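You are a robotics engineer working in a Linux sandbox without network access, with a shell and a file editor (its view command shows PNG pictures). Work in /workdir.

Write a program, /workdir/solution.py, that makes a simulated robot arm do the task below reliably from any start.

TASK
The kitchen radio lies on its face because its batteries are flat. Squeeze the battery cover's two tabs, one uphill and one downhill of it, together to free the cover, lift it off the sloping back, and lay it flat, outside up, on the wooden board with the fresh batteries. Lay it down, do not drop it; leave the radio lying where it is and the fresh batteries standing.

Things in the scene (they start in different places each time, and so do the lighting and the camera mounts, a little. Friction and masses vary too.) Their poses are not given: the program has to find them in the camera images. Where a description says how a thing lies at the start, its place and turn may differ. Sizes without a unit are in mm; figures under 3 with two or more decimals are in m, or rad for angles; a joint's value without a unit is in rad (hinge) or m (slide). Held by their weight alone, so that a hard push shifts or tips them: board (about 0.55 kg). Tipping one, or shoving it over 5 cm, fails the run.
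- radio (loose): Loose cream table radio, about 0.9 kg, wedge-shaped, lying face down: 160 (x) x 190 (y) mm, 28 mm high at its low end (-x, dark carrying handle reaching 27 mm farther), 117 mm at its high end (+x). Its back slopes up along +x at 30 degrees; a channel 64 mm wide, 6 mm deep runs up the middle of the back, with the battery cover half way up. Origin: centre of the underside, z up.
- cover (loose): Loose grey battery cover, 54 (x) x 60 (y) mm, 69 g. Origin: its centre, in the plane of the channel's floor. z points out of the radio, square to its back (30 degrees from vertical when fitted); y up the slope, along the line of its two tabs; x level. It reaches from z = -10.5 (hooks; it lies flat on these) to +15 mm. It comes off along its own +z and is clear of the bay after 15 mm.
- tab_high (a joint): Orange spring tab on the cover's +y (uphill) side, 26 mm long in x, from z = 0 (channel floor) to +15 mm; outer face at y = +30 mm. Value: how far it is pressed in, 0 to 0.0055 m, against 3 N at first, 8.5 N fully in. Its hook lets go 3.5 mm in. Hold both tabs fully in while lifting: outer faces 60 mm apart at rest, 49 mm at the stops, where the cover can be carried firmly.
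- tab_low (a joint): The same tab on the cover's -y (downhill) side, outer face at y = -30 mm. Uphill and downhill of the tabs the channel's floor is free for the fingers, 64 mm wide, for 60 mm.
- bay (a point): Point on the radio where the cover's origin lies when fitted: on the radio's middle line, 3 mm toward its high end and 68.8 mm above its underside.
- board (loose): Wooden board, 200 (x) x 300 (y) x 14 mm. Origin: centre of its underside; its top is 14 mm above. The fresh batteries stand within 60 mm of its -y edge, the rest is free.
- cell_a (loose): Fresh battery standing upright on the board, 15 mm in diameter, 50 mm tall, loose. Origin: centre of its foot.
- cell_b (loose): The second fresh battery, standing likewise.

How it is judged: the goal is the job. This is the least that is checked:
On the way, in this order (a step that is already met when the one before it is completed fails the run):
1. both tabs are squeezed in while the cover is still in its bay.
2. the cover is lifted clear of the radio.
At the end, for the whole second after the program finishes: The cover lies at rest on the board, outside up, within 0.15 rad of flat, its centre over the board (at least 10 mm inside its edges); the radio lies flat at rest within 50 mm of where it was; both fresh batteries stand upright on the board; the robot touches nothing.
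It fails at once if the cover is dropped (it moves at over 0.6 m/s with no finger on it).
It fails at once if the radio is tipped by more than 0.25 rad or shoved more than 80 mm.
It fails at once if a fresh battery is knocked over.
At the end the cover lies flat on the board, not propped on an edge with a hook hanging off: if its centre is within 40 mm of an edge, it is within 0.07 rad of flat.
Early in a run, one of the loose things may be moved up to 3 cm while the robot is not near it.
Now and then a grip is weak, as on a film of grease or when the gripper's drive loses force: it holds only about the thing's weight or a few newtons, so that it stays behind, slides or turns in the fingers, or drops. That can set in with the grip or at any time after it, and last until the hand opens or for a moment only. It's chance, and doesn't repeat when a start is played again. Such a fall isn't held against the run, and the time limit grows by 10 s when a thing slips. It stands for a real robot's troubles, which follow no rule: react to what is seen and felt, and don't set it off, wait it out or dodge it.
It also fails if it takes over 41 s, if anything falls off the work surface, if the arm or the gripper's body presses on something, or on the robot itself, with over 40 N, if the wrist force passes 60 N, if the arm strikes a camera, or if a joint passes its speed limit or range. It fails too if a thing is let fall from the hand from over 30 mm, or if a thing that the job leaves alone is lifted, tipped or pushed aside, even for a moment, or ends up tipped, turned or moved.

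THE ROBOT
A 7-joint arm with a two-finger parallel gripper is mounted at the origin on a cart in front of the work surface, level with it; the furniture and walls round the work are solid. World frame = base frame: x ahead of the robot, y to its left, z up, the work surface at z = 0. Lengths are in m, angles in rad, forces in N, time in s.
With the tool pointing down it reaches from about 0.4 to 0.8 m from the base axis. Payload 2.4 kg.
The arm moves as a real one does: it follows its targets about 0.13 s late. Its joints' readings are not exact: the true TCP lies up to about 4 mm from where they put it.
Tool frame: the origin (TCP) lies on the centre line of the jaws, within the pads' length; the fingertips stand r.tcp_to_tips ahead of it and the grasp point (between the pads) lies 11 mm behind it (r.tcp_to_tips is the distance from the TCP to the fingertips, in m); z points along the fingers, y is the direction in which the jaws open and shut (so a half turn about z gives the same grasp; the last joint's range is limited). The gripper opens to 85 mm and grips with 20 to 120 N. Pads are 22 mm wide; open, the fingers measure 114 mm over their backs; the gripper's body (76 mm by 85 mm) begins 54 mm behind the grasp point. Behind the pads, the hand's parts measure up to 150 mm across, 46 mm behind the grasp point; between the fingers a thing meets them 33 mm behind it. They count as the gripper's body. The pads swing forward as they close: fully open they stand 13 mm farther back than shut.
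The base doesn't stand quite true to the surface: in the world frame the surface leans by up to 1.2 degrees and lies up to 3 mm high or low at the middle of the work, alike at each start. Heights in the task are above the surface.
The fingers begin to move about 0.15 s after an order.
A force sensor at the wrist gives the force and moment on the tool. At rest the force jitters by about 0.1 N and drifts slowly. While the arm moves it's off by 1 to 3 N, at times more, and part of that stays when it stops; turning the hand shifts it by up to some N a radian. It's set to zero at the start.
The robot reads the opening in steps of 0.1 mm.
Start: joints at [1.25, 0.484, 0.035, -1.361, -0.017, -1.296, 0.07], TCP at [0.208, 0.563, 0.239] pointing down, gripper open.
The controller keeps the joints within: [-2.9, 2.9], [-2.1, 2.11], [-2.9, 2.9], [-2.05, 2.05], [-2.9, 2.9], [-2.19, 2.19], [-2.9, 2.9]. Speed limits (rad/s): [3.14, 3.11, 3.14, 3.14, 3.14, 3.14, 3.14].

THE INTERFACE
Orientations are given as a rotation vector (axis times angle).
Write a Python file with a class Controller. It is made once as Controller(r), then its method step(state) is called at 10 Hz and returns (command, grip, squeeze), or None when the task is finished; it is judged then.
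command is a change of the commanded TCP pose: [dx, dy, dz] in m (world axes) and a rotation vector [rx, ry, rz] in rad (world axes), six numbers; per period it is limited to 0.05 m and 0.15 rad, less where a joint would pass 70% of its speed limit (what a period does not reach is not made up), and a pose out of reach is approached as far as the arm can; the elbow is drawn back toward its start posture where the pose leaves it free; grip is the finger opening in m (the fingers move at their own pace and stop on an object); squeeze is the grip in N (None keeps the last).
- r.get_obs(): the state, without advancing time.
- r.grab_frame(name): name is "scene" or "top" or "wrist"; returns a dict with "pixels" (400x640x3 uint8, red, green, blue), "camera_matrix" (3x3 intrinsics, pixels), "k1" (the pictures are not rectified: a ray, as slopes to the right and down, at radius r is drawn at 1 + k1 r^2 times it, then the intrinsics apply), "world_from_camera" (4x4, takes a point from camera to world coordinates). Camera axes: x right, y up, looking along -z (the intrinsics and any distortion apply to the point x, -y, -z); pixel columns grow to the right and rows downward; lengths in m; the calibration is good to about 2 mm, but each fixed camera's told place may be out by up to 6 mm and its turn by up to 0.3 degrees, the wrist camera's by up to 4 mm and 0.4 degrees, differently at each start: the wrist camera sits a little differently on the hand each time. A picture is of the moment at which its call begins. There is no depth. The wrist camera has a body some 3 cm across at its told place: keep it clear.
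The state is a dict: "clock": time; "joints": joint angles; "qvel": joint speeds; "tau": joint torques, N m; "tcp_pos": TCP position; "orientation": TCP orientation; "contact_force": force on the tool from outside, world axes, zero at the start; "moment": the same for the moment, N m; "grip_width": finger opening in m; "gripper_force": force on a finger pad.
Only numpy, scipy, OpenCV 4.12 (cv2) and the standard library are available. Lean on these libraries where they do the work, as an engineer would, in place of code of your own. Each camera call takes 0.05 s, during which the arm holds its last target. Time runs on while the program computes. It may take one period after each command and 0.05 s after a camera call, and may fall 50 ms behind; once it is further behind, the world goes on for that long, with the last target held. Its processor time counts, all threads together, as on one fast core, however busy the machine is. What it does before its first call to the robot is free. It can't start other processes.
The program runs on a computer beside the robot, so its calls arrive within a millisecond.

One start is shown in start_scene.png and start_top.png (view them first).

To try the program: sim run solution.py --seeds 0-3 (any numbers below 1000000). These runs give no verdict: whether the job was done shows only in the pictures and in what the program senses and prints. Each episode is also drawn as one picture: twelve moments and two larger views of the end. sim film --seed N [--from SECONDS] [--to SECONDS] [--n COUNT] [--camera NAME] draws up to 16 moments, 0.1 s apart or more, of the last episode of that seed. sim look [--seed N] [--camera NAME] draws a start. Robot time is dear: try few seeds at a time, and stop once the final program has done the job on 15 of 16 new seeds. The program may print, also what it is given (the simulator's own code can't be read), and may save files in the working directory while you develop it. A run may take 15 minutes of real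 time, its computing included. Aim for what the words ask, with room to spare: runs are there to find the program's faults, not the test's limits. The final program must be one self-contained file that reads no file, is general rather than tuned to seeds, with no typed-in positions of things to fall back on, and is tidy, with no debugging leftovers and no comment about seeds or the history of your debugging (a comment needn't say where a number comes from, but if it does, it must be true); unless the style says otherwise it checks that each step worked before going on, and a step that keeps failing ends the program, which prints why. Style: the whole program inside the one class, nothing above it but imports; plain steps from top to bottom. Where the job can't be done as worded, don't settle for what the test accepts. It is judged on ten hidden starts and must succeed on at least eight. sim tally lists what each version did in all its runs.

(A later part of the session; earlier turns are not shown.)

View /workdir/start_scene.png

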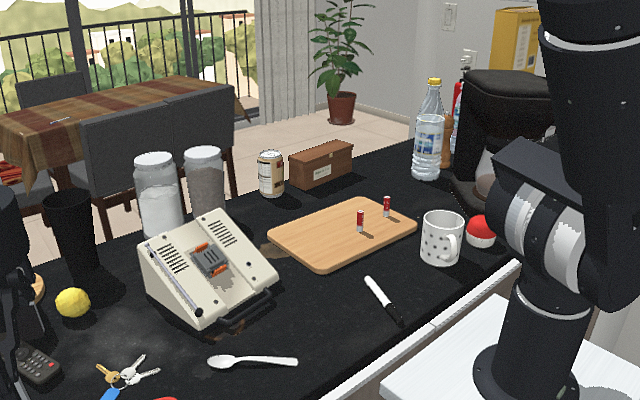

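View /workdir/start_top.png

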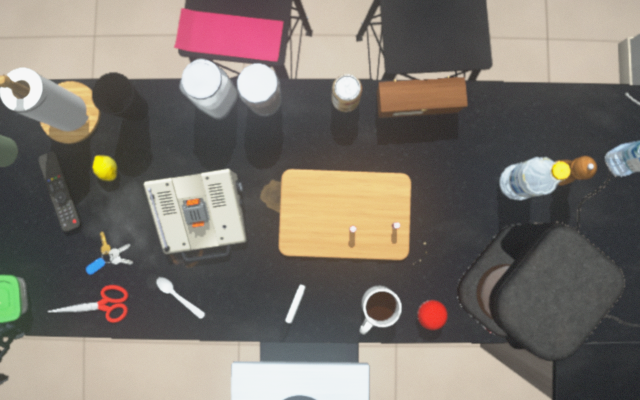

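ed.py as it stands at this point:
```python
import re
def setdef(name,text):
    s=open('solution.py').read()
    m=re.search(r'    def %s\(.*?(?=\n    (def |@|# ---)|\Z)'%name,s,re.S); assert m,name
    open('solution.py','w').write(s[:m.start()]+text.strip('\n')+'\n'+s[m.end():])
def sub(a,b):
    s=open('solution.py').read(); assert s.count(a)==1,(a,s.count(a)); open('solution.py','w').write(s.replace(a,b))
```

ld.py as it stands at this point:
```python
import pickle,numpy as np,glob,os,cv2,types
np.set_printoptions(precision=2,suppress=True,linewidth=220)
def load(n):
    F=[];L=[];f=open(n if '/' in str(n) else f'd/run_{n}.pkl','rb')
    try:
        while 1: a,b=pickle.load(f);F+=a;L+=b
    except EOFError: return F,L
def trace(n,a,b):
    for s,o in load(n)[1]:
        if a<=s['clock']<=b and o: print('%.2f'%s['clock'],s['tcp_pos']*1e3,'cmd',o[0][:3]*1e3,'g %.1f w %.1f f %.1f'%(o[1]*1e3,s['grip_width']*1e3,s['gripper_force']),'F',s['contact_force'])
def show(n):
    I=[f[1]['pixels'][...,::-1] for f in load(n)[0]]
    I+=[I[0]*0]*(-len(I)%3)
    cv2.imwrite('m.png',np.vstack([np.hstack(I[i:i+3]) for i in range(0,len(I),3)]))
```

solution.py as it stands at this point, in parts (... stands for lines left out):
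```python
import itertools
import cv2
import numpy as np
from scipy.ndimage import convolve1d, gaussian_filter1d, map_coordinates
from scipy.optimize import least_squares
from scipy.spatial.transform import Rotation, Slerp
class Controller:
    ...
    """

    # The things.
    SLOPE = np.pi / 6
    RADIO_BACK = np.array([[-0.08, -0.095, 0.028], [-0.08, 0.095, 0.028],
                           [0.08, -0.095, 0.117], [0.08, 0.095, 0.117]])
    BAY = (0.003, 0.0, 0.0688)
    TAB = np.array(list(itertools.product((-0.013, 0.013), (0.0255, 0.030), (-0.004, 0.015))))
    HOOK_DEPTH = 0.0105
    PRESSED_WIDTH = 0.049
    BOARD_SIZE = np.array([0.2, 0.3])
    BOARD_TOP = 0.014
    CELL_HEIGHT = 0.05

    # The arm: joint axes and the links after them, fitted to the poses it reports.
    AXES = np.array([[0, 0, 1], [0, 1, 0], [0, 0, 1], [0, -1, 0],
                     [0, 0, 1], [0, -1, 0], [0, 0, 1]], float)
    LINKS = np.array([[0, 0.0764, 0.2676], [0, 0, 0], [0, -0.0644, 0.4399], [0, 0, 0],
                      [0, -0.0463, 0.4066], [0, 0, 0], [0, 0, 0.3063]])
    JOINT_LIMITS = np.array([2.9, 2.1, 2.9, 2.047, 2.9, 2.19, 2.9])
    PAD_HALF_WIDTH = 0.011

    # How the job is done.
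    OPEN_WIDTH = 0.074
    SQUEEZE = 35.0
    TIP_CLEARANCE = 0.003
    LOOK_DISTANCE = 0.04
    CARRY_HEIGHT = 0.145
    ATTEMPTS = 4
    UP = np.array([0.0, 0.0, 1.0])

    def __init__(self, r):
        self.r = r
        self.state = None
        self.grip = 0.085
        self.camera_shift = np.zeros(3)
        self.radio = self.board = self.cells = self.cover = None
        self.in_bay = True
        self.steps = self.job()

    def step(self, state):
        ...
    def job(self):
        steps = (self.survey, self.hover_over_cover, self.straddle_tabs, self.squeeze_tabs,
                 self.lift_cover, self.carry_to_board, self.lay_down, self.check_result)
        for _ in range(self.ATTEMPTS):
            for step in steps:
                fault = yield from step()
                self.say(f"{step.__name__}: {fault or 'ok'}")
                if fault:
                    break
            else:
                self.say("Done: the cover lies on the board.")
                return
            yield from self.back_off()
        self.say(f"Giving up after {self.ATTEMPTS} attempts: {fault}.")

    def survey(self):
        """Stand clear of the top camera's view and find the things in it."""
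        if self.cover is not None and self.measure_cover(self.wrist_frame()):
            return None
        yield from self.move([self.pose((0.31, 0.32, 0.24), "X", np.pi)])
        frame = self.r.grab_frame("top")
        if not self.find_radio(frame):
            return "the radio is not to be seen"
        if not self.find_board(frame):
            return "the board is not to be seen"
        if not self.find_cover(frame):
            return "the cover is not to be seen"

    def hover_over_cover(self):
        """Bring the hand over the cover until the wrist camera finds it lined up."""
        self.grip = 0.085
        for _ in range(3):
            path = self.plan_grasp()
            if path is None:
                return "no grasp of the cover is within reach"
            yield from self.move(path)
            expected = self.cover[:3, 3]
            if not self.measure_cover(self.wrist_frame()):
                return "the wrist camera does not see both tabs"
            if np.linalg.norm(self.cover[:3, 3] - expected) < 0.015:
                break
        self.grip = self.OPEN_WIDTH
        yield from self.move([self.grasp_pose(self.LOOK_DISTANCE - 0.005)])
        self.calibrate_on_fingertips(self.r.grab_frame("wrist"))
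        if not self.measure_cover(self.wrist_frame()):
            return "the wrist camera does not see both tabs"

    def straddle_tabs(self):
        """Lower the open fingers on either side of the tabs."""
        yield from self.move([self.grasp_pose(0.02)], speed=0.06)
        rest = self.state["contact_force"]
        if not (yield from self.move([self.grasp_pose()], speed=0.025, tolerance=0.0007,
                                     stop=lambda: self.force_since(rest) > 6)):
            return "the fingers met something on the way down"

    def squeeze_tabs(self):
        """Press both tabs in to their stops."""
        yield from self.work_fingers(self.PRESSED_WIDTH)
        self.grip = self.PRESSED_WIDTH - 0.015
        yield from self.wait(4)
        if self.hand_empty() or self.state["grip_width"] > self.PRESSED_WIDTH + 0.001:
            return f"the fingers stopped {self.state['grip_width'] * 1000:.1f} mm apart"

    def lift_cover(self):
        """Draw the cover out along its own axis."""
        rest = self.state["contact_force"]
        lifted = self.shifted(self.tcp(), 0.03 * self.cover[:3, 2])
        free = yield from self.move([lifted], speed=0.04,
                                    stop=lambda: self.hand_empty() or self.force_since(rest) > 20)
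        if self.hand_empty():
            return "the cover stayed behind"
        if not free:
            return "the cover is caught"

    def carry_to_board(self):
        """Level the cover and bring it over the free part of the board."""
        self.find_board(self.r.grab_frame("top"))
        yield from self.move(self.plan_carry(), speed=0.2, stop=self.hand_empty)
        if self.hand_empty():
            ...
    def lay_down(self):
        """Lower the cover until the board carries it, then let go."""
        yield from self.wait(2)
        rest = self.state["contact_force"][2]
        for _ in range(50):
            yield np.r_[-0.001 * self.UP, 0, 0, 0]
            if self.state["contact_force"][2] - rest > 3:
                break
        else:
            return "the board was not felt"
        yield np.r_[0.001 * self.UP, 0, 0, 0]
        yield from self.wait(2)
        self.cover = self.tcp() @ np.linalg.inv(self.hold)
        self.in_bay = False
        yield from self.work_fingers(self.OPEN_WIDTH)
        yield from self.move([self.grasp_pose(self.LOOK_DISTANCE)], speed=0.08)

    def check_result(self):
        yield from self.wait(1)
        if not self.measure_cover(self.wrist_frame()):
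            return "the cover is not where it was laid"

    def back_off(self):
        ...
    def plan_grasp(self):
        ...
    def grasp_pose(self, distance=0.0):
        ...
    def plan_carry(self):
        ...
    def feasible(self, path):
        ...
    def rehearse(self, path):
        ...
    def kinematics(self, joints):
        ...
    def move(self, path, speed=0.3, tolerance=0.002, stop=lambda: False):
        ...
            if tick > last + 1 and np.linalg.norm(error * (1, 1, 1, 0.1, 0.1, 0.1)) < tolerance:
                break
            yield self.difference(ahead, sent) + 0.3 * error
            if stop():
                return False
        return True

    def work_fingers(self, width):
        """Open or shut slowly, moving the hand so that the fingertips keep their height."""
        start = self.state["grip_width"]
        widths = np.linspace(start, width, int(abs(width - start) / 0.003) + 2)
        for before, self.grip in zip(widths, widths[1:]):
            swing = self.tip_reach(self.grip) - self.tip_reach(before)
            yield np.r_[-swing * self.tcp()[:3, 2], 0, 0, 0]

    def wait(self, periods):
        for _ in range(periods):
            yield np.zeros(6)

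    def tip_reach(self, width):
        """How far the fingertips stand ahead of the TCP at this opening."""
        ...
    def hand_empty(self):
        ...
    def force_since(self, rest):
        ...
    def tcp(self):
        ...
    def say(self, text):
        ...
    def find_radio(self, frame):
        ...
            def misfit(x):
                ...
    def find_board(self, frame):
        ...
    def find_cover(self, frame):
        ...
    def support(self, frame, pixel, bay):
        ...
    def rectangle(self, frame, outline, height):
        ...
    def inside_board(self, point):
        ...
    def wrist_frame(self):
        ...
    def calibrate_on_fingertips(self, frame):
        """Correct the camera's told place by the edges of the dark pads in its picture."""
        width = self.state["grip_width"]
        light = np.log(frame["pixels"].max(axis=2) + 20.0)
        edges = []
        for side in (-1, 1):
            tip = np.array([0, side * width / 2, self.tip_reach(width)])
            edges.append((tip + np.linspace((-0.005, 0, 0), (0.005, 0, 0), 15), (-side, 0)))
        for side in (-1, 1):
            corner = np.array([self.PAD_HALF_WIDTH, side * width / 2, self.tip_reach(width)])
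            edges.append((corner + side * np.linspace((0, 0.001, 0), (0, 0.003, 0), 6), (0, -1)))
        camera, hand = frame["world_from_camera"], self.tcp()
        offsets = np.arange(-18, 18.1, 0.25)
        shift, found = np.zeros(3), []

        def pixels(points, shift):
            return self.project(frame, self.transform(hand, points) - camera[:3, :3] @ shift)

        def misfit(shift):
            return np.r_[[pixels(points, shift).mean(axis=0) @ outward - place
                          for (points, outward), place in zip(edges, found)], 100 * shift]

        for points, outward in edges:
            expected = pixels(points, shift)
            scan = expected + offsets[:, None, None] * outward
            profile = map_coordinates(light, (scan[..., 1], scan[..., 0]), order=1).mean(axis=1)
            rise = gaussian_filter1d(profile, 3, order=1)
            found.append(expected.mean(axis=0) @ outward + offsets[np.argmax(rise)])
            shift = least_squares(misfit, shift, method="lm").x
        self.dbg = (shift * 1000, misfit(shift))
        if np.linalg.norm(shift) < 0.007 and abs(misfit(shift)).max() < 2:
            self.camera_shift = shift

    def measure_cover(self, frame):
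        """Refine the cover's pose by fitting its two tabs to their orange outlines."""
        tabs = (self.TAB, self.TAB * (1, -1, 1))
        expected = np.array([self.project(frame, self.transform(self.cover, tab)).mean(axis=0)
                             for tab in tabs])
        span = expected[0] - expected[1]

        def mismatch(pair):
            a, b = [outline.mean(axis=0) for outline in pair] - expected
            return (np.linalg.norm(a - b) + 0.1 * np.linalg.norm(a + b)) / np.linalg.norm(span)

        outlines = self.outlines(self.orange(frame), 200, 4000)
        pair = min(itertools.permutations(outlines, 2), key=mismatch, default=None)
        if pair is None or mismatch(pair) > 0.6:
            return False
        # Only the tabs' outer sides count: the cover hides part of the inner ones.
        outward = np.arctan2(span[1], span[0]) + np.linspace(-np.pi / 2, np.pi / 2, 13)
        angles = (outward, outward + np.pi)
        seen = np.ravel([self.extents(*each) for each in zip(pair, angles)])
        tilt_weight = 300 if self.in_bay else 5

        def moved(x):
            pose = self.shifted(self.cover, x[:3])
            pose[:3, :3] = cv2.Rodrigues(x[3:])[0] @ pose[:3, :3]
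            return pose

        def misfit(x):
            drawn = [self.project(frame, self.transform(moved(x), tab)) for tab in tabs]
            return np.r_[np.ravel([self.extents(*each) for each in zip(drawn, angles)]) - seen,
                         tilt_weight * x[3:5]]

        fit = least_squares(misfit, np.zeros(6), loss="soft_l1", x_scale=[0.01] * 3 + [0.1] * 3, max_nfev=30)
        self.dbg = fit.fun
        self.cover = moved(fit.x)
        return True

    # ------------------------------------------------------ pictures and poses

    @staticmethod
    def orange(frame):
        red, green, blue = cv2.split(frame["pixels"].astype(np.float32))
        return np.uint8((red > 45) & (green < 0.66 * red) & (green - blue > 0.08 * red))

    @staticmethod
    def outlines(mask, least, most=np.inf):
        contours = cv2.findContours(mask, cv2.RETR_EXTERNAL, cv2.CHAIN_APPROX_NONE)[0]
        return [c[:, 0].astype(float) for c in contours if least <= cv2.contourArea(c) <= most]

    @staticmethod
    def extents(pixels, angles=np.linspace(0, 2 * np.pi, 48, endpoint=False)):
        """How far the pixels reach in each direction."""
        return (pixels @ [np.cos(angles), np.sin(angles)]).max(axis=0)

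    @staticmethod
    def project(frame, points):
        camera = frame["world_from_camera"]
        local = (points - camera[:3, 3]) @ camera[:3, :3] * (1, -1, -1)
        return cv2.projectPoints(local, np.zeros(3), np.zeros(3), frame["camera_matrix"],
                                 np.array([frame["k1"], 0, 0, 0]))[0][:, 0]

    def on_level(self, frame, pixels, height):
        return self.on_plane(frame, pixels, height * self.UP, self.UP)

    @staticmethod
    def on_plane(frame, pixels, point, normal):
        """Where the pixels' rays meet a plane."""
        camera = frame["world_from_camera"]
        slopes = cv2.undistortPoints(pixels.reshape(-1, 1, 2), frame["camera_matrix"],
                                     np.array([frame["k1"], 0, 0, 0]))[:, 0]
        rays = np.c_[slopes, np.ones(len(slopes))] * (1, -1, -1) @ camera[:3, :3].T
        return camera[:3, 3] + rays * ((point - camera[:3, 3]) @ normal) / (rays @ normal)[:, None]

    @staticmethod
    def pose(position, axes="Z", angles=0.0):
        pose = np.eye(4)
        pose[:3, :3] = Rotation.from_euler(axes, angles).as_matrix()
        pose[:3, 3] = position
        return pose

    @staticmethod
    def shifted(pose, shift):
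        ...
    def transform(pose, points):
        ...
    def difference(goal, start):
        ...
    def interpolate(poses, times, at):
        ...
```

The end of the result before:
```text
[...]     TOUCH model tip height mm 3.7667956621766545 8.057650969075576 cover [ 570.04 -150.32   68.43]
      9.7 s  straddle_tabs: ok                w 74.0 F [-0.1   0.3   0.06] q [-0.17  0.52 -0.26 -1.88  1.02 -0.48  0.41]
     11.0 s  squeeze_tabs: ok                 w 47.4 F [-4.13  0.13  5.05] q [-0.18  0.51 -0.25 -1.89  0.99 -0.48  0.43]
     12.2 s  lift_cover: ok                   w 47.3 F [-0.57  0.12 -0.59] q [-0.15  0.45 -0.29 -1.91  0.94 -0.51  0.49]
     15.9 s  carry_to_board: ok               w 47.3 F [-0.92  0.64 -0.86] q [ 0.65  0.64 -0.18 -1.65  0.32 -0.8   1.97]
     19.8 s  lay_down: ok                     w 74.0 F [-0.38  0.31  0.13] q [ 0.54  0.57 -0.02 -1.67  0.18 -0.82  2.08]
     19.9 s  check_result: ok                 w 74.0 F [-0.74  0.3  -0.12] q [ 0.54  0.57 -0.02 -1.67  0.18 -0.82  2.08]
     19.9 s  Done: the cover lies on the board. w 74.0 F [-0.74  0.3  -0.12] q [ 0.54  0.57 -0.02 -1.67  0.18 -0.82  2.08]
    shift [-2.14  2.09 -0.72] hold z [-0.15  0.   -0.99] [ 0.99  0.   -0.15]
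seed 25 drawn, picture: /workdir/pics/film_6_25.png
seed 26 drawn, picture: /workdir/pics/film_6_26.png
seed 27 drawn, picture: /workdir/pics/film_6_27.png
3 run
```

```bash
cd /workdir; cat > e2.py <<'E'
from ed import *
sub("    PAD_HALF_WIDTH = 0.011\n","""    PAD_HALF_WIDTH = 0.011
    # The corner of a pad's end as the wrist camera sees it, from the middle of the fingertip.
    PAD_CORNER = np.array([0.008, 0.0, -0.0035])
""")
sub('''        edges = []
        for side in (-1, 1):
            tip = np.array([0, side * width / 2, self.tip_reach(width)])
            edges.append((tip + np.linspace((-0.005, 0, 0), (0.005, 0, 0), 15), (-side, 0)))
        for side in (-1, 1):
            corner = np.array([self.PAD_HALF_WIDTH, side * width / 2, self.tip_reach(width)])
            edges.append((corner + side * np.linspace((0, 0.001, 0), (0, 0.003, 0), 6), (0, -1)))
''','''        corners = {side: self.PAD_CORNER + (0, side * width / 2, self.tip_reach(width))
                   for side in (-1, 1)}
        # Each edge: points along it in the tool frame, and the way out of the pad in the picture.
        edges = [(corner - np.linspace((0.003, 0, 0), (0.013, 0, 0), 15), (-side, 0))
                 for side, corner in corners.items()]
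        edges += [(corner + side * np.linspace((0, 0.001, 0), (0, 0.003, 0), 6), (0, -1))
                  for side, corner in corners.items()]
''')
E
python3 e2.py
cat > off3.py <<'E'
from ld import *
from solution import Controller
c=Controller(types.SimpleNamespace(tcp_to_tips=.008)); rows=[]
for n in sorted(glob.glob('d/run_*')):
    W=[f for f in load(n)[0] if f[0]=='wrist']; row=[]
    c.state=W[-3][2]; c.calibrate_on_fingertips(W[-3][1]); print(n,c.dbg)
    for _,f,st,k in W[-2:]:
        c.state=st;c.cover=k['cover'];c.in_bay=k['in_bay']
        f=dict(f,world_from_camera=f['world_from_camera']@c.pose(c.camera_shift))
        print('  ',c.measure_cover(f),c.cover[:3,3]*1e3,c.cover[:3,2],'rms',c.dbg.std())
        g=np.mgrid[-.04:.04:.00025,-.04:.04:.00025,.012:.013].reshape(3,-1).T
        p=c.project(f,c.transform(c.cover,g)).reshape(320,320,2).astype('f')
        im=f['pixels'][...,::-1].copy(); row.append(cv2.remap(im,p,None,1))
        for o in c.outlines(c.orange(f),50): im[o[:,1].astype(int),o[:,0].astype(int)]=(0,255,0)
        row.append(cv2.resize(im[160:320,200:440],None,fx=2,fy=2))
    rows.append(np.hstack(row))
cv2.imwrite('m.png',np.vstack(rows))
E
python3 off3.py
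```

View /workdir/m.png

```text
d/run_451930.pkl (array([0.99, 1.95, 0.41]), array([-0.  , -0.01, -0.87,  0.88,  0.1 ,  0.2 ,  0.04]))
   True [537.28 191.33  72.39] [-0.5  -0.06  0.87] rms 1.0889681374181084
   True [478.87 -94.91  33.21] [ 0.03 -0.35  0.94] rms 1.2112818392146856
d/run_454824.pkl (array([2.76, 0.8 , 1.62]), array([-0.01, -0.02,  0.5 , -0.5 ,  0.28,  0.08,  0.16]))
   True [508.37 169.53  74.06] [-0.5   0.04  0.87] rms 1.1804996951632611
   True [ 525.72 -108.66   35.08] [0.02 0.37 0.93] rms 1.0766430896576804
d/run_461285.pkl (array([-2.13, -1.55,  3.13]), array([-0.02, -0.02, -0.01,  0.  , -0.21, -0.15,  0.31]))
   True [ 567.74 -148.27   72.74] [-0.5   0.05  0.87] rms 0.7942536307557629
   True [496.13 289.6   36.82] [0.07 0.47 0.88] rms 1.1018267742725913
d/run_473258.pkl (array([-1.84, -0.48,  0.09]), array([-0.  ,  0.  , -0.25,  0.25, -0.18, -0.05,  0.01]))
   True [ 499.9  -135.13   71.27] [-0.49  0.08  0.87] rms 0.7475892081034703
   True [502.19 241.26  32.1 ] [-0.02 -0.04  1.  ] rms 1.2821384713030854
```

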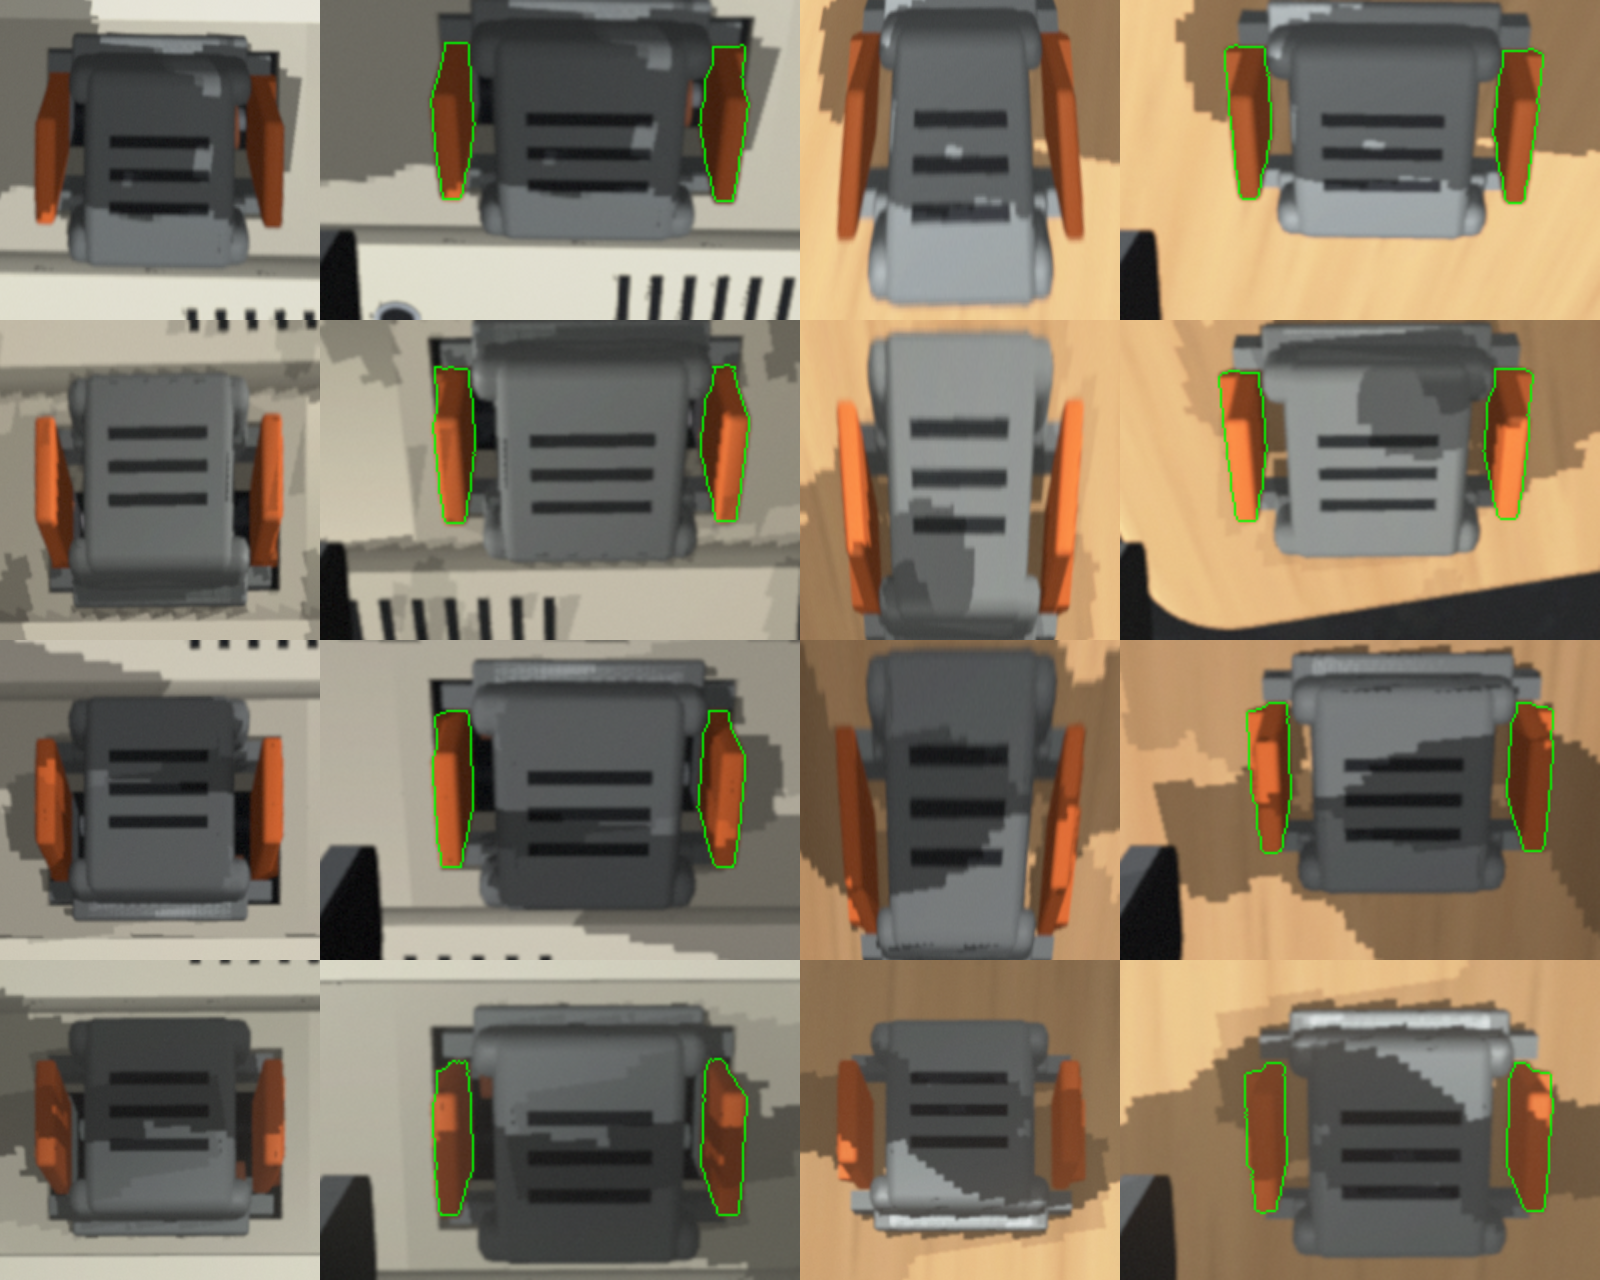

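```bash
cd /workdir; cat > e3.py <<'E'
from ed import *
sub("    HOOK_DEPTH = 0.0105\n","""    HOOK = np.array([[-0.013, 0.0335, -0.006], [0.013, 0.0335, -0.006]])
    SLOT = np.array(list(itertools.product((-0.0012, 0.0012), (-0.012, 0.012), (0.015,))))
    SLOT_PLACES = (-0.008, 0.0, 0.008)
    HOOK_DEPTH = 0.0105
""")
setdef('measure_cover','''
    def measure_cover(self, frame):
        """Refine the cover's pose from its tabs and from the three slots in its outside."""
        tab = self.TAB if self.in_bay else np.vstack([self.TAB, self.HOOK])
        tabs = self.match_tabs(frame, (tab, tab * (1, -1, 1)))
        if not tabs:
            return False
        cover, _ = self.fit_cover(frame, self.cover, tabs, tilt_weight=300)
        slots = self.match_slots(frame, cover)
        if not slots:
            return False
        cover, misfit = self.fit_cover(frame, cover, tabs + slots, tilt_weight=300)
        tilted, tilted_misfit = self.fit_cover(frame, cover, tabs + slots, tilt_weight=5)
        self.dbg = (misfit, tilted_misfit, self.difference(tilted, cover)[3:])
        # A slight tilt is known better from what the cover rests on than from the picture.
        if np.linalg.norm(self.difference(tilted, cover)[3:]) > 0.12:
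            cover, misfit = tilted, tilted_misfit
        if misfit > 3:
            return False
        self.cover = cover
        return True

    def match_tabs(self, frame, tabs):
        """The pair of orange outlines most like the tabs, as (corners, outline, directions)."""
        expected = np.array([self.project(frame, self.transform(self.cover, tab)).mean(axis=0)
                             for tab in tabs])

        def mismatch(pair):
            a, b = [outline.mean(axis=0) for outline in pair] - expected
            return ((np.linalg.norm(a - b) + 0.1 * np.linalg.norm(a + b))
                    / np.linalg.norm(expected[0] - expected[1]))

        outlines = self.outlines(self.orange(frame), 200, 4000)
        pair = min(itertools.permutations(outlines, 2), key=mismatch, default=None)
        if pair is None or mismatch(pair) > 0.6:
            return []
        # Only the tabs' outer sides count: the cover hides part of the inner ones.
        span = pair[0].mean(axis=0) - pair[1].mean(axis=0)
        outward = np.arctan2(span[1], span[0]) + np.linspace(-np.pi / 2, np.pi / 2, 13)
        return list(zip(tabs, pair, (outward, outward + np.pi)))

    def match_slots(self, frame, cover):
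        """The three dark bars between the tabs, as (corners, outline, directions)."""
        slots = [self.SLOT + (x, 0, 0) for x in self.SLOT_PLACES]
        drawn = np.array([self.project(frame, self.transform(cover, slot)) for slot in slots])
        length = np.linalg.norm(drawn[1, 0] - drawn[1, 1])
        grey = cv2.cvtColor(frame["pixels"], cv2.COLOR_RGB2GRAY)
        dark = np.uint8(grey < 0.68 * cv2.morphologyEx(grey, cv2.MORPH_CLOSE, np.ones((13, 1))))
        bars = [bar for bar in self.outlines(dark, 100, 900)
                if np.linalg.norm(bar.mean(axis=0) - drawn[1].mean(axis=0)) < 0.65 * length
                and abs(max(cv2.minAreaRect(np.float32(bar))[1]) / length - 1) < 0.2]
        if len(bars) != 3:
            return []
        bars.sort(key=lambda bar: bar.mean(axis=0) @ (drawn[2, 0] - drawn[0, 0]))
        return [(slot, bar, np.arange(8) * np.pi / 4) for slot, bar in zip(slots, bars)]

    def fit_cover(self, frame, start, parts, tilt_weight):
        """The pose that draws the parts onto their outlines, and its misfit in pixels."""
        seen = np.concatenate([self.extents(outline, angles) for _, outline, angles in parts])

        def moved(x):
            pose = self.shifted(start, x[:3])
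            pose[:3, :3] = cv2.Rodrigues(x[3:])[0] @ pose[:3, :3]
            return pose

        def misfit(x):
            cover = moved(x)
            drawn = [self.extents(self.project(frame, self.transform(cover, corners)), angles)
                     for corners, _, angles in parts]
            return np.r_[np.concatenate(drawn) - seen, tilt_weight * x[3:5]]

        fit = least_squares(misfit, np.zeros(6), loss="soft_l1", ftol=1e-4, max_nfev=30,
                            x_scale=[0.01] * 3 + [0.1] * 3)
        return moved(fit.x), abs(fit.fun).mean()
''')
E
python3 e3.py; sed -i "s/'rms',c.dbg.std()/c.dbg/" off3.py; python3 off3.py
cat > off4.py <<'E'
from ld import *
from solution import Controller
c=Controller(types.SimpleNamespace(tcp_to_tips=.008))
W=[[f for f in load(n)[0] if f[0]=='wrist'] for n in sorted(glob.glob('d/run_*'))]
def ev(i):
    o=[]
    for w in W:
        _,f,st,k=w[i];c.cover=k['cover'];c.in_bay=k['in_bay'];c.measure_cover(f);o.append((c.dbg[0],np.linalg.norm(c.dbg[2])))
    return '%.3f %.3f'%tuple(np.mean(o,0))
for z in (.0145,.015,.0153,.0156,.016): c.SLOT[:,2]=z; print(z,ev(-2),ev(-1))
c.SLOT[:,2]=.015
for y in (.032,.033,.034):
  for z in (-.004,-.005,-.006,-.007): c.HOOK[:,1:]=y,z; print(y,z,ev(-1))
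for z in (-.002,-.003,-.004,-.005): c.TAB[::2,2]=z; print(z,ev(-2))
E
python3 off4.py
```

```text
d/run_451930.pkl (array([0.99, 1.95, 0.41]), array([-0.  , -0.01, -0.87,  0.88,  0.1 ,  0.2 ,  0.04]))
   True [537.18 190.77  72.23] [-0.5  -0.08  0.86] (np.float64(1.1449747871202136), np.float64(0.7551839162691463), array([ 0.07, -0.01,  0.04]))
   True [ 479.86 -103.16   24.43] [-0. -0.  1.] (np.float64(0.6859693750752219), np.float64(0.6044262226026216), array([ 0.03, -0.01,  0.01]))
d/run_454824.pkl (array([2.76, 0.8 , 1.62]), array([-0.01, -0.02,  0.5 , -0.5 ,  0.28,  0.08,  0.16]))
   True [508.17 170.13  73.86] [-0.5   0.06  0.86] (np.float64(1.0931621775053837), np.float64(0.7551456377101959), array([-0.05, -0.02, -0.04]))
   True [526.27 -99.89  25.68] [-0. -0.  1.] (np.float64(0.6502412266403339), np.float64(0.6246903170116963), array([-0.02, -0.01, -0.01]))
d/run_461285.pkl (array([-2.13, -1.55,  3.13]), array([-0.02, -0.02, -0.01,  0.  , -0.21, -0.15,  0.31]))
   True [ 567.75 -147.7    72.44] [-0.5   0.07  0.86] (np.float64(0.9590498156575744), np.float64(0.5808415580272231), array([-0.06, -0.01, -0.03]))
   True [496.32 296.44  27.73] [-0. -0.  1.] (np.float64(0.6520779483620823), np.float64(0.6356722186186311), array([-0.  , -0.01, -0.01]))
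d/run_473258.pkl (array([-1.84, -0.48,  0.09]), array([-0.  ,  0.  , -0.25,  0.25, -0.18, -0.05,  0.01]))
   False [ 498.53 -135.15   69.93] [-0.49  0.08  0.87] (array([-1.84, -0.48,  0.09]), array([-0.  ,  0.  , -0.25,  0.25, -0.18, -0.05,  0.01]))
   True [502.12 244.46  26.36] [-0. -0.  1.] (np.float64(0.6718351787926663), np.float64(0.6528271496879116), array([ 0.  , -0.02, -0.01]))
0.0145 1.194 0.079 0.751 0.032
0.015 1.039 0.070 0.665 0.021
0.0153 0.950 0.064 0.630 0.019
0.0156 0.865 0.057 0.620 0.019
0.016 0.764 0.046 0.634 0.025
0.032 -0.004 0.984 0.067
0.032 -0.005 0.936 0.053
0.032 -0.006 0.926 0.041
0.032 -0.007 0.933 0.030
0.033 -0.004 0.771 0.048
0.033 -0.005 0.741 0.038
0.033 -0.006 0.742 0.029
0.033 -0.007 0.783 0.021
0.034 -0.004 0.612 0.026
0.034 -0.005 0.598 0.023
0.034 -0.006 0.624 0.021
0.034 -0.007 0.685 0.022
-0.002 1.313 0.087
-0.003 1.164 0.078
-0.004 1.039 0.070
-0.005 0.941 0.062
```

```bash
cd /workdir; cat > e4.py <<'E'
from ed import *
sub("(-0.004, 0.015)","(-0.006, 0.015)")
sub("[[-0.013, 0.0335, -0.006], [0.013, 0.0335, -0.006]]","[[-0.013, 0.034, -0.0055], [0.013, 0.034, -0.0055]]")
sub("(0.015,)","(0.0155,)")
setdef('match_slots','''
    def match_slots(self, frame, cover):
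        """The three dark bars between the tabs, as (corners, outline, directions)."""
        slots = [self.SLOT + (x, 0, 0) for x in self.SLOT_PLACES]
        drawn = np.array([self.project(frame, self.transform(cover, slot)) for slot in slots])
        width, length = self.sides(drawn[1])
        grey = cv2.cvtColor(frame["pixels"], cv2.COLOR_RGB2GRAY)
        surround = cv2.morphologyEx(grey, cv2.MORPH_CLOSE, np.ones((13, 1)))
        # Slivers of shadow can join the bars, so several contrasts are tried.
        for contrast in (0.68, 0.6, 0.52, 0.76):
            dark = cv2.morphologyEx(np.uint8(grey < contrast * surround), cv2.MORPH_OPEN, np.ones((3, 5)))
            bars = [bar for bar in self.outlines(dark, 80, 900)
                    if np.linalg.norm(bar.mean(axis=0) - drawn[1].mean(axis=0)) < 0.65 * length
                    and np.all(abs(self.sides(bar) - (width, length)) < (4, 0.2 * length))]
            if len(bars) == 3:
                bars.sort(key=lambda bar: bar.mean(axis=0) @ (drawn[2, 0] - drawn[0, 0]))
                return [(slot, bar, np.arange(8) * np.pi / 4) for slot, bar in zip(slots, bars)]
        return []
''')
sub('''    @staticmethod
    def extents(''','''    @staticmethod
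    def sides(pixels):
        return np.sort(cv2.minAreaRect(np.float32(pixels))[1])

    @staticmethod
    def extents(''')
setdef('measure_cover','''
    def measure_cover(self, frame):
        """Refine the cover's pose from its tabs and from the three slots in its outside.

        Out of the bay the slots must be seen: they show that the outside is up.
        """
        tab = self.TAB if self.in_bay else np.vstack([self.TAB, self.HOOK])
        tabs = self.match_tabs(frame, (tab, tab * (1, -1, 1)))
        if not tabs:
            return False
        cover, misfit = self.fit_cover(frame, self.cover, tabs, tilt_weight=300)
        slots = self.match_slots(frame, cover)
        self.dbg = (misfit, np.zeros(3))
        if slots:
            cover, misfit = self.fit_cover(frame, cover, tabs + slots, tilt_weight=300)
            tilted = self.fit_cover(frame, cover, tabs + slots, tilt_weight=5)
            self.dbg = (misfit, self.difference(tilted[0], cover)[3:])
            # A slight tilt is known better from what the cover rests on than from the picture.
            if np.linalg.norm(self.difference(tilted[0], cover)[3:]) > 0.1:
                cover, misfit = tilted
        if misfit > 3 or not (slots or self.in_bay):
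            return False
        self.cover = cover
        return True
''')
setdef('check_result','''
    def check_cover(self):
        """See that the cover lies flat and outside up, well inside the board's edges."""
        if not (yield from self.look_at_cover()):
            return "the cover is not seen outside up where it was laid"
        tilt = np.arccos(min(1.0, self.cover[2, 2]))
        margin = self.inside_board(self.cover[:3, 3])
        if tilt > 0.12 or margin < 0.04:
            return f"the cover is {tilt:.2f} rad from flat, {margin * 1000:.0f} mm inside the edge"

    def look_at_cover(self):
        """Measure the cover with the wrist camera; if shadows spoil the view, shift a little."""
        for _ in range(3):
            yield from self.wait(1)
            if self.measure_cover(self.wrist_frame()):
                return True
            yield from self.move([self.tcp() @ self.pose((0.004, 0, -0.008))])
        return False

    def report(self):
        """Stand clear and tell how the radio and the cells were left."""
        radio = self.radio
        yield from self.stand_clear()
        frame = self.r.grab_frame("top")
        self.say("Done: the cover lies on the board.")
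        if self.find_radio(frame) and self.find_board(frame):
            shift = np.linalg.norm((self.radio - radio)[:3, 3])
            self.say(f"The radio is seen {shift * 1000:.0f} mm from where it was, "
                     f"and {len(self.cells)} cells are seen standing.")

    def stand_clear(self):
        """Rise and move to the side of the work, out of the top camera's way."""
        hand, aside = self.tcp(), self.pose(self.STANDBY, "X", np.pi)
        yield from self.move([self.shifted(hand, max(0, 0.18 - hand[2, 3]) * self.UP), aside],
                             speed=0.4, tolerance=0.01)
''')
sub("self.check_result","self.check_cover")
sub('''                self.say("Done: the cover lies on the board.")
                return''','''                yield from self.report()
                return''')
sub('''yield from self.move([self.pose((0.31, 0.32, 0.24), "X", np.pi)])''','yield from self.stand_clear()')
sub("    ATTEMPTS = 4\n","    STANDBY = (0.31, 0.32, 0.24)\n    ATTEMPTS = 4\n")
sub('''"""Stand clear of the top camera's view and find the things in it."""''','''"""Find the things in the top camera, unless the cover is still under the hand."""''')
sub('''            if not self.measure_cover(self.wrist_frame()):
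                return "the wrist camera does not see both tabs"''','''            if not (yield from self.look_at_cover()):
                return "the wrist camera does not see the cover's outside"''')
sub('''        if not self.measure_cover(self.wrist_frame()):
            return "the wrist camera does not see both tabs"''','''        if not (yield from self.look_at_cover()):
            return "the wrist camera lost the cover"''')
sub('''        self.calibrate_on_fingertips(self.r.grab_frame("wrist"))
''','''        if self.in_bay:
            self.calibrate_on_fingertips(self.r.grab_frame("wrist"))
''')
E
python3 e4.py; python3 off3.py
cat >> off3.py <<'E'
for n,p,h in ((454824,[510.93,168.45,69.48],3.53),(451930,[539.65,192.71,68.05],4.72),(461285,[570.04,-150.32,68.43],3.77)):
    W=[f for f in load(n)[0] if f[0]=='wrist']; c.state=W[-3][2]; c.calibrate_on_fingertips(W[-3][1]); _,f,st,k=W[-2]; c.cover=k['cover'];c.in_bay=True
    c.measure_cover(dict(f,world_from_camera=f['world_from_camera']@c.pose(c.camera_shift))); print('floor felt at',h+(p-c.cover[:3,3]*1e3)@c.cover[:3,2])
E
python3 off3.py | tail -3
```

```text
d/run_451930.pkl (array([0.99, 1.95, 0.41]), array([-0.  , -0.01, -0.87,  0.88,  0.1 ,  0.2 ,  0.04]))
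   True [537.96 189.62  71.05] [-0.5  -0.07  0.86] (np.float64(0.8537157927980096), array([ 0.03, -0.01,  0.02]))
   True [ 479.94 -103.46   23.8 ] [-0. -0.  1.] (np.float64(0.53716341262564), array([ 0.  , -0.01,  0.01]))
d/run_454824.pkl (array([2.76, 0.8 , 1.62]), array([-0.01, -0.02,  0.5 , -0.5 ,  0.28,  0.08,  0.16]))
   True [508.76 171.09  72.85] [-0.5   0.05  0.86] (np.float64(0.8173377966753634), array([-0.02, -0.02, -0.02]))
   True [526.31 -99.59  25.03] [-0. -0.  1.] (np.float64(0.5116075513543412), array([ 0.01, -0.02, -0.01]))
d/run_461285.pkl (array([-2.13, -1.55,  3.13]), array([-0.02, -0.02, -0.01,  0.  , -0.21, -0.15,  0.31]))
   True [ 568.17 -147.11   71.71] [-0.5   0.06  0.87] (np.float64(0.6802053903045755), array([-0.03, -0.02, -0.02]))
   True [496.32 296.73  26.98] [-0. -0.  1.] (np.float64(0.560624070012041), array([ 0.02, -0.02, -0.01]))
d/run_473258.pkl (array([-1.84, -0.48,  0.09]), array([-0.  ,  0.  , -0.25,  0.25, -0.18, -0.05,  0.01]))
   True [ 500.18 -134.77   70.8 ] [-0.49  0.07  0.87] (np.float64(0.5059213079818992), array([0., 0., 0.]))
   True [502.19 244.71  25.58] [-0. -0.  1.] (np.float64(0.6269386972501996), array([ 0.02, -0.02, -0.  ]))
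floor felt at -0.5952717097459481
floor felt at 1.0696012262112564
floor felt at -0.18479030091735105
```

```bash
cd /workdir; cat > e5.py <<'E'
from ed import *
sub("    PRESSED_WIDTH = 0.049\n","    RESTING_WIDTH = 0.060\n    PRESSED_WIDTH = 0.049\n")
sub("TIP_CLEARANCE = 0.003\n","TIP_CLEARANCE = 0.0035\n")
sub("self.cells = self.cover = None\n","self.cells = self.cover = None\n        self.hold = None  # the hand's pose in the cover's frame\n        self.free_force = None  # the wrist's reading just before the grasp\n")
setdef('straddle_tabs','''
    def straddle_tabs(self):
        """Lower the open fingers on either side of the tabs."""
        self.free_force = self.state["contact_force"]
        swing = self.tip_reach(self.PRESSED_WIDTH) - self.tip_reach(self.RESTING_WIDTH)
        path = [self.grasp_pose(0.02), self.grasp_pose() @ self.pose((0, 0, swing))]
        if not (yield from self.move(path, speed=0.035, tolerance=0.0007,
                                     stop=lambda: np.linalg.norm(self.load()) > 6)):
            return "the hand met something on the way down"
''')
setdef('lift_cover','''
    def lift_cover(self):
        """Draw the cover out along its own axis, never pulling hard enough to lift the radio."""
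        axis = self.cover[:3, 2]
        free = yield from self.move([self.shifted(self.tcp(), 0.03 * axis)], speed=0.04,
                                    stop=lambda: self.hand_empty() or self.load() @ axis < -5.5)
        if self.hand_empty():
            return "the cover stayed behind"
        if not free:
            return "the cover is caught"
''')
setdef('force_since','''
    def load(self):
        return self.state["contact_force"] - self.free_force
''')
setdef('work_fingers','''
    def work_fingers(self, width):
        """Open or shut slowly; while the pads are on the tabs the hand makes up for their swing."""
        start = self.state["grip_width"]
        widths = np.linspace(start, width, int(abs(width - start) / 0.003) + 2)
        swings = np.diff(self.tip_reach(np.clip(widths, self.PRESSED_WIDTH, self.RESTING_WIDTH)))
        for self.grip, swing in zip(widths[1:], swings):
            yield np.r_[-swing * self.tcp()[:3, 2], 0, 0, 0]
''')
sub('''        radio = self.radio
        yield from self.stand_clear()
        frame = self.r.grab_frame("top")
        self.say("Done: the cover lies on the board.")
''','''        self.say("Done: the cover lies on the board.")
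        if self.state["clock"] > self.TIME_LIMIT - 6:
            return
        radio = self.radio
        yield from self.stand_clear()
        frame = self.r.grab_frame("top")
''')
sub('"""Stand clear and tell','"""Time permitting, stand clear and tell')
sub("    ATTEMPTS = 4\n","    ATTEMPTS = 4\n    TIME_LIMIT = 41.0\n")
E
python3 e5.py; cat solution.py wrap.txt > dev.py; sim run dev.py --seeds 100-105
```

```text
seed 100: ran (20.7 s)
  peaks (forces smoothed over 0.04 s; joint_speed as a share of its limit): {'wrist_N': 17.94, 'joint_speed': 0.5}
  printed:
      1.6 s  survey: ok                       w 85.0 F [-0.79 -0.4   0.49] q [ 1.14  0.22 -0.29 -1.75  0.07 -1.18  0.81]
    d/run_441900.pkl
      4.8 s  hover_over_cover: ok             w 74.0 F [ 0.08 -0.14  0.03] q [ 0.94  0.56 -0.37 -1.9  -0.54 -0.44 -0.17]
      6.5 s  straddle_tabs: ok                w 74.0 F [-0.22  0.36  0.72] q [ 0.94  0.66 -0.42 -1.87 -0.47 -0.36 -0.23]
      7.8 s  squeeze_tabs: ok                 w 47.7 F [-1.58  0.55  5.97] q [ 0.97  0.67 -0.45 -1.86 -0.41 -0.36 -0.28]
      9.0 s  lift_cover: ok                   w 47.6 F [ 0.14  0.01 -0.29] q [ 1.02  0.62 -0.48 -1.87 -0.38 -0.41 -0.3 ]
     12.2 s  carry_to_board: ok               w 47.6 F [-0.27 -0.24  0.07] q [ 0.    0.56 -0.13 -1.8   0.1  -0.79 -1.47]
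     16.4 s  lay_down: ok                     w 74.0 F [0.49 0.06 0.6 ] q [-0.03  0.52 -0.09 -1.79  0.06 -0.83 -1.44]
     17.2 s  check_cover: ok                  w 74.0 F [-0.16  0.12  0.15] q [-0.02  0.5  -0.09 -1.79  0.05 -0.85 -1.43]
     17.2 s  Done: the cover lies on the board. w 74.0 F [-0.16  0.12  0.15] q [-0.02  0.5  -0.09 -1.79  0.05 -0.85 -1.43]
     19.4 s  The radio is seen 1 mm from where it was, and 3 cells are seen standing. w 74.0 F [-0.11  1.8   0.31] q [ 0.83  0.14  0.03 -1.83 -0.   -1.17  0.82]
    shift [0.53 1.37 1.86] hold z [ 0.  0. -1.] [-1.  0. -0.]
seed 101: ran (20.75 s)
  peaks (forces smoothed over 0.04 s; joint_speed as a share of its limit): {'wrist_N': 8.29, 'joint_speed': 0.36}
  printed:
      1.6 s  survey: ok                       w 85.0 F [ 0.6  -0.07  1.05] q [ 1.14  0.22 -0.29 -1.75  0.07 -1.18  0.81]
    d/run_453344.pkl
      5.2 s  hover_over_cover: ok             w 74.0 F [ 0.15 -0.37  0.24] q [ 0.11  0.42 -0.54 -2.02  1.05 -0.47  0.28]
      6.9 s  straddle_tabs: ok                w 74.0 F [ 0.18 -0.27  0.34] q [ 0.02  0.49 -0.45 -2.    1.17 -0.43  0.16]
      8.2 s  squeeze_tabs: ok                 w 47.6 F [ 0.17 -0.3  -0.31] q [ 0.03  0.48 -0.46 -2.    1.16 -0.43  0.16]
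      9.4 s  lift_cover: ok                   w 47.6 F [-0.18 -0.17 -0.95] q [ 0.1   0.43 -0.54 -2.01  1.09 -0.46  0.24]
     12.9 s  carry_to_board: ok               w 47.6 F [-0.23 -0.18 -0.67] q [ 0.6   0.86 -0.3  -1.28  0.26 -1.04  1.79]
     17.1 s  lay_down: ok                     w 74.0 F [-0.36 -0.07  0.63] q [ 0.45  0.76 -0.02 -1.34  0.02 -1.04  1.94]
     17.2 s  check_cover: ok                  w 74.0 F [-0.22  0.1   0.06] q [ 0.44  0.76 -0.02 -1.34  0.01 -1.04  1.94]
     17.2 s  Done: the cover lies on the board. w 74.0 F [-0.22  0.1   0.06] q [ 0.44  0.76 -0.02 -1.34  0.01 -1.04  1.94]
     19.4 s  The radio is seen 1 mm from where it was, and 2 cells are seen standing. w 74.0 F [-0.12  0.48  0.99] q [ 0.71  0.13  0.18 -1.84 -0.02 -1.17  0.92]
    shift [0.04 0.88 0.48] hold z [ 0.  0. -1.] [1. 0. 0.]
seed 102: ran (20.0 s, 0.05 s of it while the program computed)
  peaks (forces smoothed over 0.04 s; joint_speed as a share of its limit): {'wrist_N': 18.54, 'joint_speed': 0.5}
  printed:
      1.6 s  survey: ok                       w 85.0 F [-0.12 -0.16 -0.07] q [ 1.14  0.22 -0.29 -1.75  0.07 -1.18  0.81]
    d/run_479265.pkl
      4.9 s  hover_over_cover: ok             w 74.0 F [0.24 0.17 0.25] q [ 1.07  0.52 -0.39 -2.01 -0.66 -0.52 -0.1 ]
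      6.5 s  straddle_tabs: ok                w 74.0 F [-0.15  0.13 -0.03] q [ 1.08  0.61 -0.45 -1.99 -0.61 -0.42 -0.13]
      7.8 s  squeeze_tabs: ok                 w 47.4 F [-2.01  1.12  6.26] q [ 1.12  0.62 -0.48 -1.98 -0.55 -0.42 -0.18]
      9.1 s  lift_cover: ok                   w 47.4 F [-0.05  0.28 -0.54] q [ 1.17  0.56 -0.51 -1.98 -0.51 -0.48 -0.21]
     12.2 s  carry_to_board: ok               w 47.4 F [ 0.31 -0.37 -0.92] q [ 0.12  0.62 -0.17 -1.72 -0.07 -0.82 -1.42]
     16.3 s  lay_down: ok                     w 74.0 F [-0.42  0.18  0.2 ] q [ 0.09  0.58 -0.13 -1.72 -0.11 -0.87 -1.4 ]
     16.4 s  check_cover: ok                  w 74.0 F [-0.13  0.17  0.09] q [ 0.09  0.58 -0.13 -1.72 -0.11 -0.87 -1.4 ]
     16.4 s  Done: the cover lies on the board. w 74.0 F [-0.13  0.17  0.09] q [ 0.09  0.58 -0.13 -1.72 -0.11 -0.87 -1.4 ]
     18.6 s  The radio is seen 0 mm from where it was, and 2 cells are seen standing. w 74.0 F [-0.14  0.82  0.67] q [ 0.93  0.17 -0.07 -1.8   0.02 -1.18  0.83]
    shift [ 0.76 -3.47  5.59] hold z [ 0.15  0.   -0.99] [-0.99  0.   -0.15]
seed 103: ran (21.05 s)
  peaks (forces smoothed over 0.04 s; joint_speed as a share of its limit): {'wrist_N': 18.77, 'joint_speed': 0.29}
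  printed:
      1.6 s  survey: ok                       w 85.0 F [ 0.43  0.56 -0.45] q [ 1.14  0.22 -0.29 -1.75  0.07 -1.18  0.81]
    d/run_459125.pkl
      5.5 s  hover_over_cover: ok             w 74.0 F [-0.22 -0.03 -0.14] q [-0.26  0.51 -0.32 -1.82  0.93 -0.64  0.12]
      7.1 s  straddle_tabs: ok                w 74.0 F [-0.21  0.22 -0.26] q [-0.36  0.55 -0.17 -1.82  0.9  -0.57  0.12]
      8.4 s  squeeze_tabs: ok                 w 47.7 F [-4.19 -0.32  8.73] q [-0.4   0.53 -0.11 -1.83  0.85 -0.55  0.15]
      9.6 s  lift_cover: ok                   w 47.7 F [-1.1  -0.07 -1.08] q [-0.42  0.46 -0.11 -1.85  0.79 -0.58  0.2 ]
     13.2 s  carry_to_board: ok               w 47.7 F [-0.2   0.02 -0.75] q [ 0.53  0.58 -0.13 -1.75  0.1  -0.81  1.68]
     17.6 s  lay_down: ok                     w 74.0 F [-0.46  0.03 -0.05] q [ 0.48  0.54 -0.07 -1.76  0.05 -0.84  1.72]
     17.8 s  check_cover: ok                  w 74.0 F [-0.19  0.09 -0.  ] q [ 0.48  0.54 -0.07 -1.76  0.05 -0.85  1.72]
     17.8 s  Done: the cover lies on the board. w 74.0 F [-0.19  0.09 -0.  ] q [ 0.48  0.54 -0.07 -1.76  0.05 -0.85  1.72]
     19.7 s  The radio is seen 0 mm from where it was, and 3 cells are seen standing. w 74.0 F [-0.5   0.47  0.3 ] q [ 0.74  0.13  0.14 -1.84 -0.02 -1.17  0.93]
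    shift [-1.53  0.36  2.16] hold z [ 0.  0. -1.] [1. 0. 0.]
seed 104: ran (21.25 s)
  peaks (forces smoothed over 0.04 s; joint_speed as a share of its limit): {'wrist_N': 12.92, 'joint_speed': 0.33}
  printed:
      1.6 s  survey: ok                       w 85.0 F [ 0.16 -0.88 -0.13] q [ 1.14  0.22 -0.29 -1.75  0.07 -1.18  0.81]
    d/run_448601.pkl
      5.2 s  hover_over_cover: ok             w 74.0 F [-0.28 -0.18 -0.22] q [ 1.15  0.7  -0.65 -1.79 -0.03 -0.42  2.52]
      7.1 s  straddle_tabs: ok                w 74.0 F [-0.76 -0.34  0.36] q [ 1.07  0.75 -0.58 -1.8  -0.09 -0.35  2.56]
      8.4 s  squeeze_tabs: ok                 w 47.7 F [-0.06 -0.73  4.92] q [ 1.06  0.73 -0.57 -1.8  -0.12 -0.35  2.59]
      9.6 s  lift_cover: ok                   w 47.6 F [-0.59 -0.04 -0.64] q [ 1.1   0.68 -0.59 -1.82 -0.15 -0.4   2.61]
     13.1 s  carry_to_board: ok               w 47.6 F [ 0.08 -0.26 -0.67] q [-0.07  0.66 -0.11 -1.62  0.09 -0.87  1.58]
     17.4 s  lay_down: ok                     w 74.0 F [ 0.09  0.26 -0.18] q [-0.13  0.61 -0.04 -1.63  0.02 -0.91  1.63]
     17.4 s  check_cover: ok                  w 74.0 F [-0.26  0.31 -0.09] q [-0.13  0.61 -0.03 -1.63  0.02 -0.91  1.63]
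     17.4 s  Done: the cover lies on the board. w 74.0 F [-0.26  0.31 -0.09] q [-0.13  0.61 -0.03 -1.63  0.02 -0.91  1.63]
     19.9 s  The radio is seen 1 mm from where it was, and 3 cells are seen standing. w 74.0 F [-0.35  0.17 -0.04] q [ 0.59  0.1   0.31 -1.87 -0.03 -1.17  0.93]
    shift [1.3  0.92 1.34] hold z [ 0.  0. -1.] [1. 0. 0.]
seed 105: ran (20.45 s)
  peaks (forces smoothed over 0.04 s; joint_speed as a share of its limit): {'wrist_N': 10.64, 'joint_speed': 0.5}
  printed:
      1.6 s  survey: ok                       w 85.0 F [ 0.94 -0.47  0.42] q [ 1.14  0.22 -0.29 -1.75  0.07 -1.18  0.81]
    d/run_459895.pkl
      5.0 s  hover_over_cover: ok             w 74.0 F [-0.3  -0.03 -0.22] q [ 0.99  0.55 -0.34 -1.9  -0.63 -0.49 -0.28]
      6.7 s  straddle_tabs: ok                w 74.0 F [ 0.   -0.31 -0.17] q [ 1.02  0.65 -0.41 -1.88 -0.56 -0.39 -0.32]
      8.0 s  squeeze_tabs: ok                 w 47.6 F [-2.21  0.62  5.11] q [ 1.05  0.67 -0.44 -1.87 -0.49 -0.39 -0.38]
      9.2 s  lift_cover: ok                   w 47.4 F [-0.24 -0.23 -0.62] q [ 1.1   0.61 -0.48 -1.88 -0.45 -0.44 -0.42]
     12.6 s  carry_to_board: ok               w 47.4 F [-0.29 -0.5  -0.81] q [ 0.06  0.72 -0.09 -1.52 -0.11 -0.9  -1.53]
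     16.6 s  lay_down: ok                     w 74.0 F [-0.19  0.13 -0.53] q [ 0.04  0.69 -0.07 -1.51 -0.13 -0.94 -1.52]
     16.8 s  check_cover: ok                  w 74.0 F [ 0.16  0.38 -0.08] q [ 0.04  0.69 -0.07 -1.51 -0.13 -0.94 -1.52]
     16.8 s  Done: the cover lies on the board. w 74.0 F [ 0.16  0.38 -0.08] q [ 0.04  0.69 -0.07 -1.51 -0.13 -0.94 -1.52]
     19.1 s  The radio is seen 0 mm from where it was, and 3 cells are seen standing. w 74.0 F [ 0.53 -0.57 -0.67] q [ 0.96  0.18 -0.1  -1.79  0.02 -1.18  0.82]
    shift [-3.17 -1.56  1.01] hold z [ 0.15  0.   -0.99] [-0.99  0.   -0.15]
seed 100 drawn, picture: /workdir/pics/film_12_100.png
seed 101 drawn, picture: /workdir/pics/film_12_101.png
seed 102 drawn, picture: /workdir/pics/film_12_102.png
seed 103 drawn, picture: /workdir/pics/film_12_103.png
seed 104 drawn, picture: /workdir/pics/film_12_104.png
seed 105 drawn, picture: /workdir/pics/film_12_105.png
6 run
```

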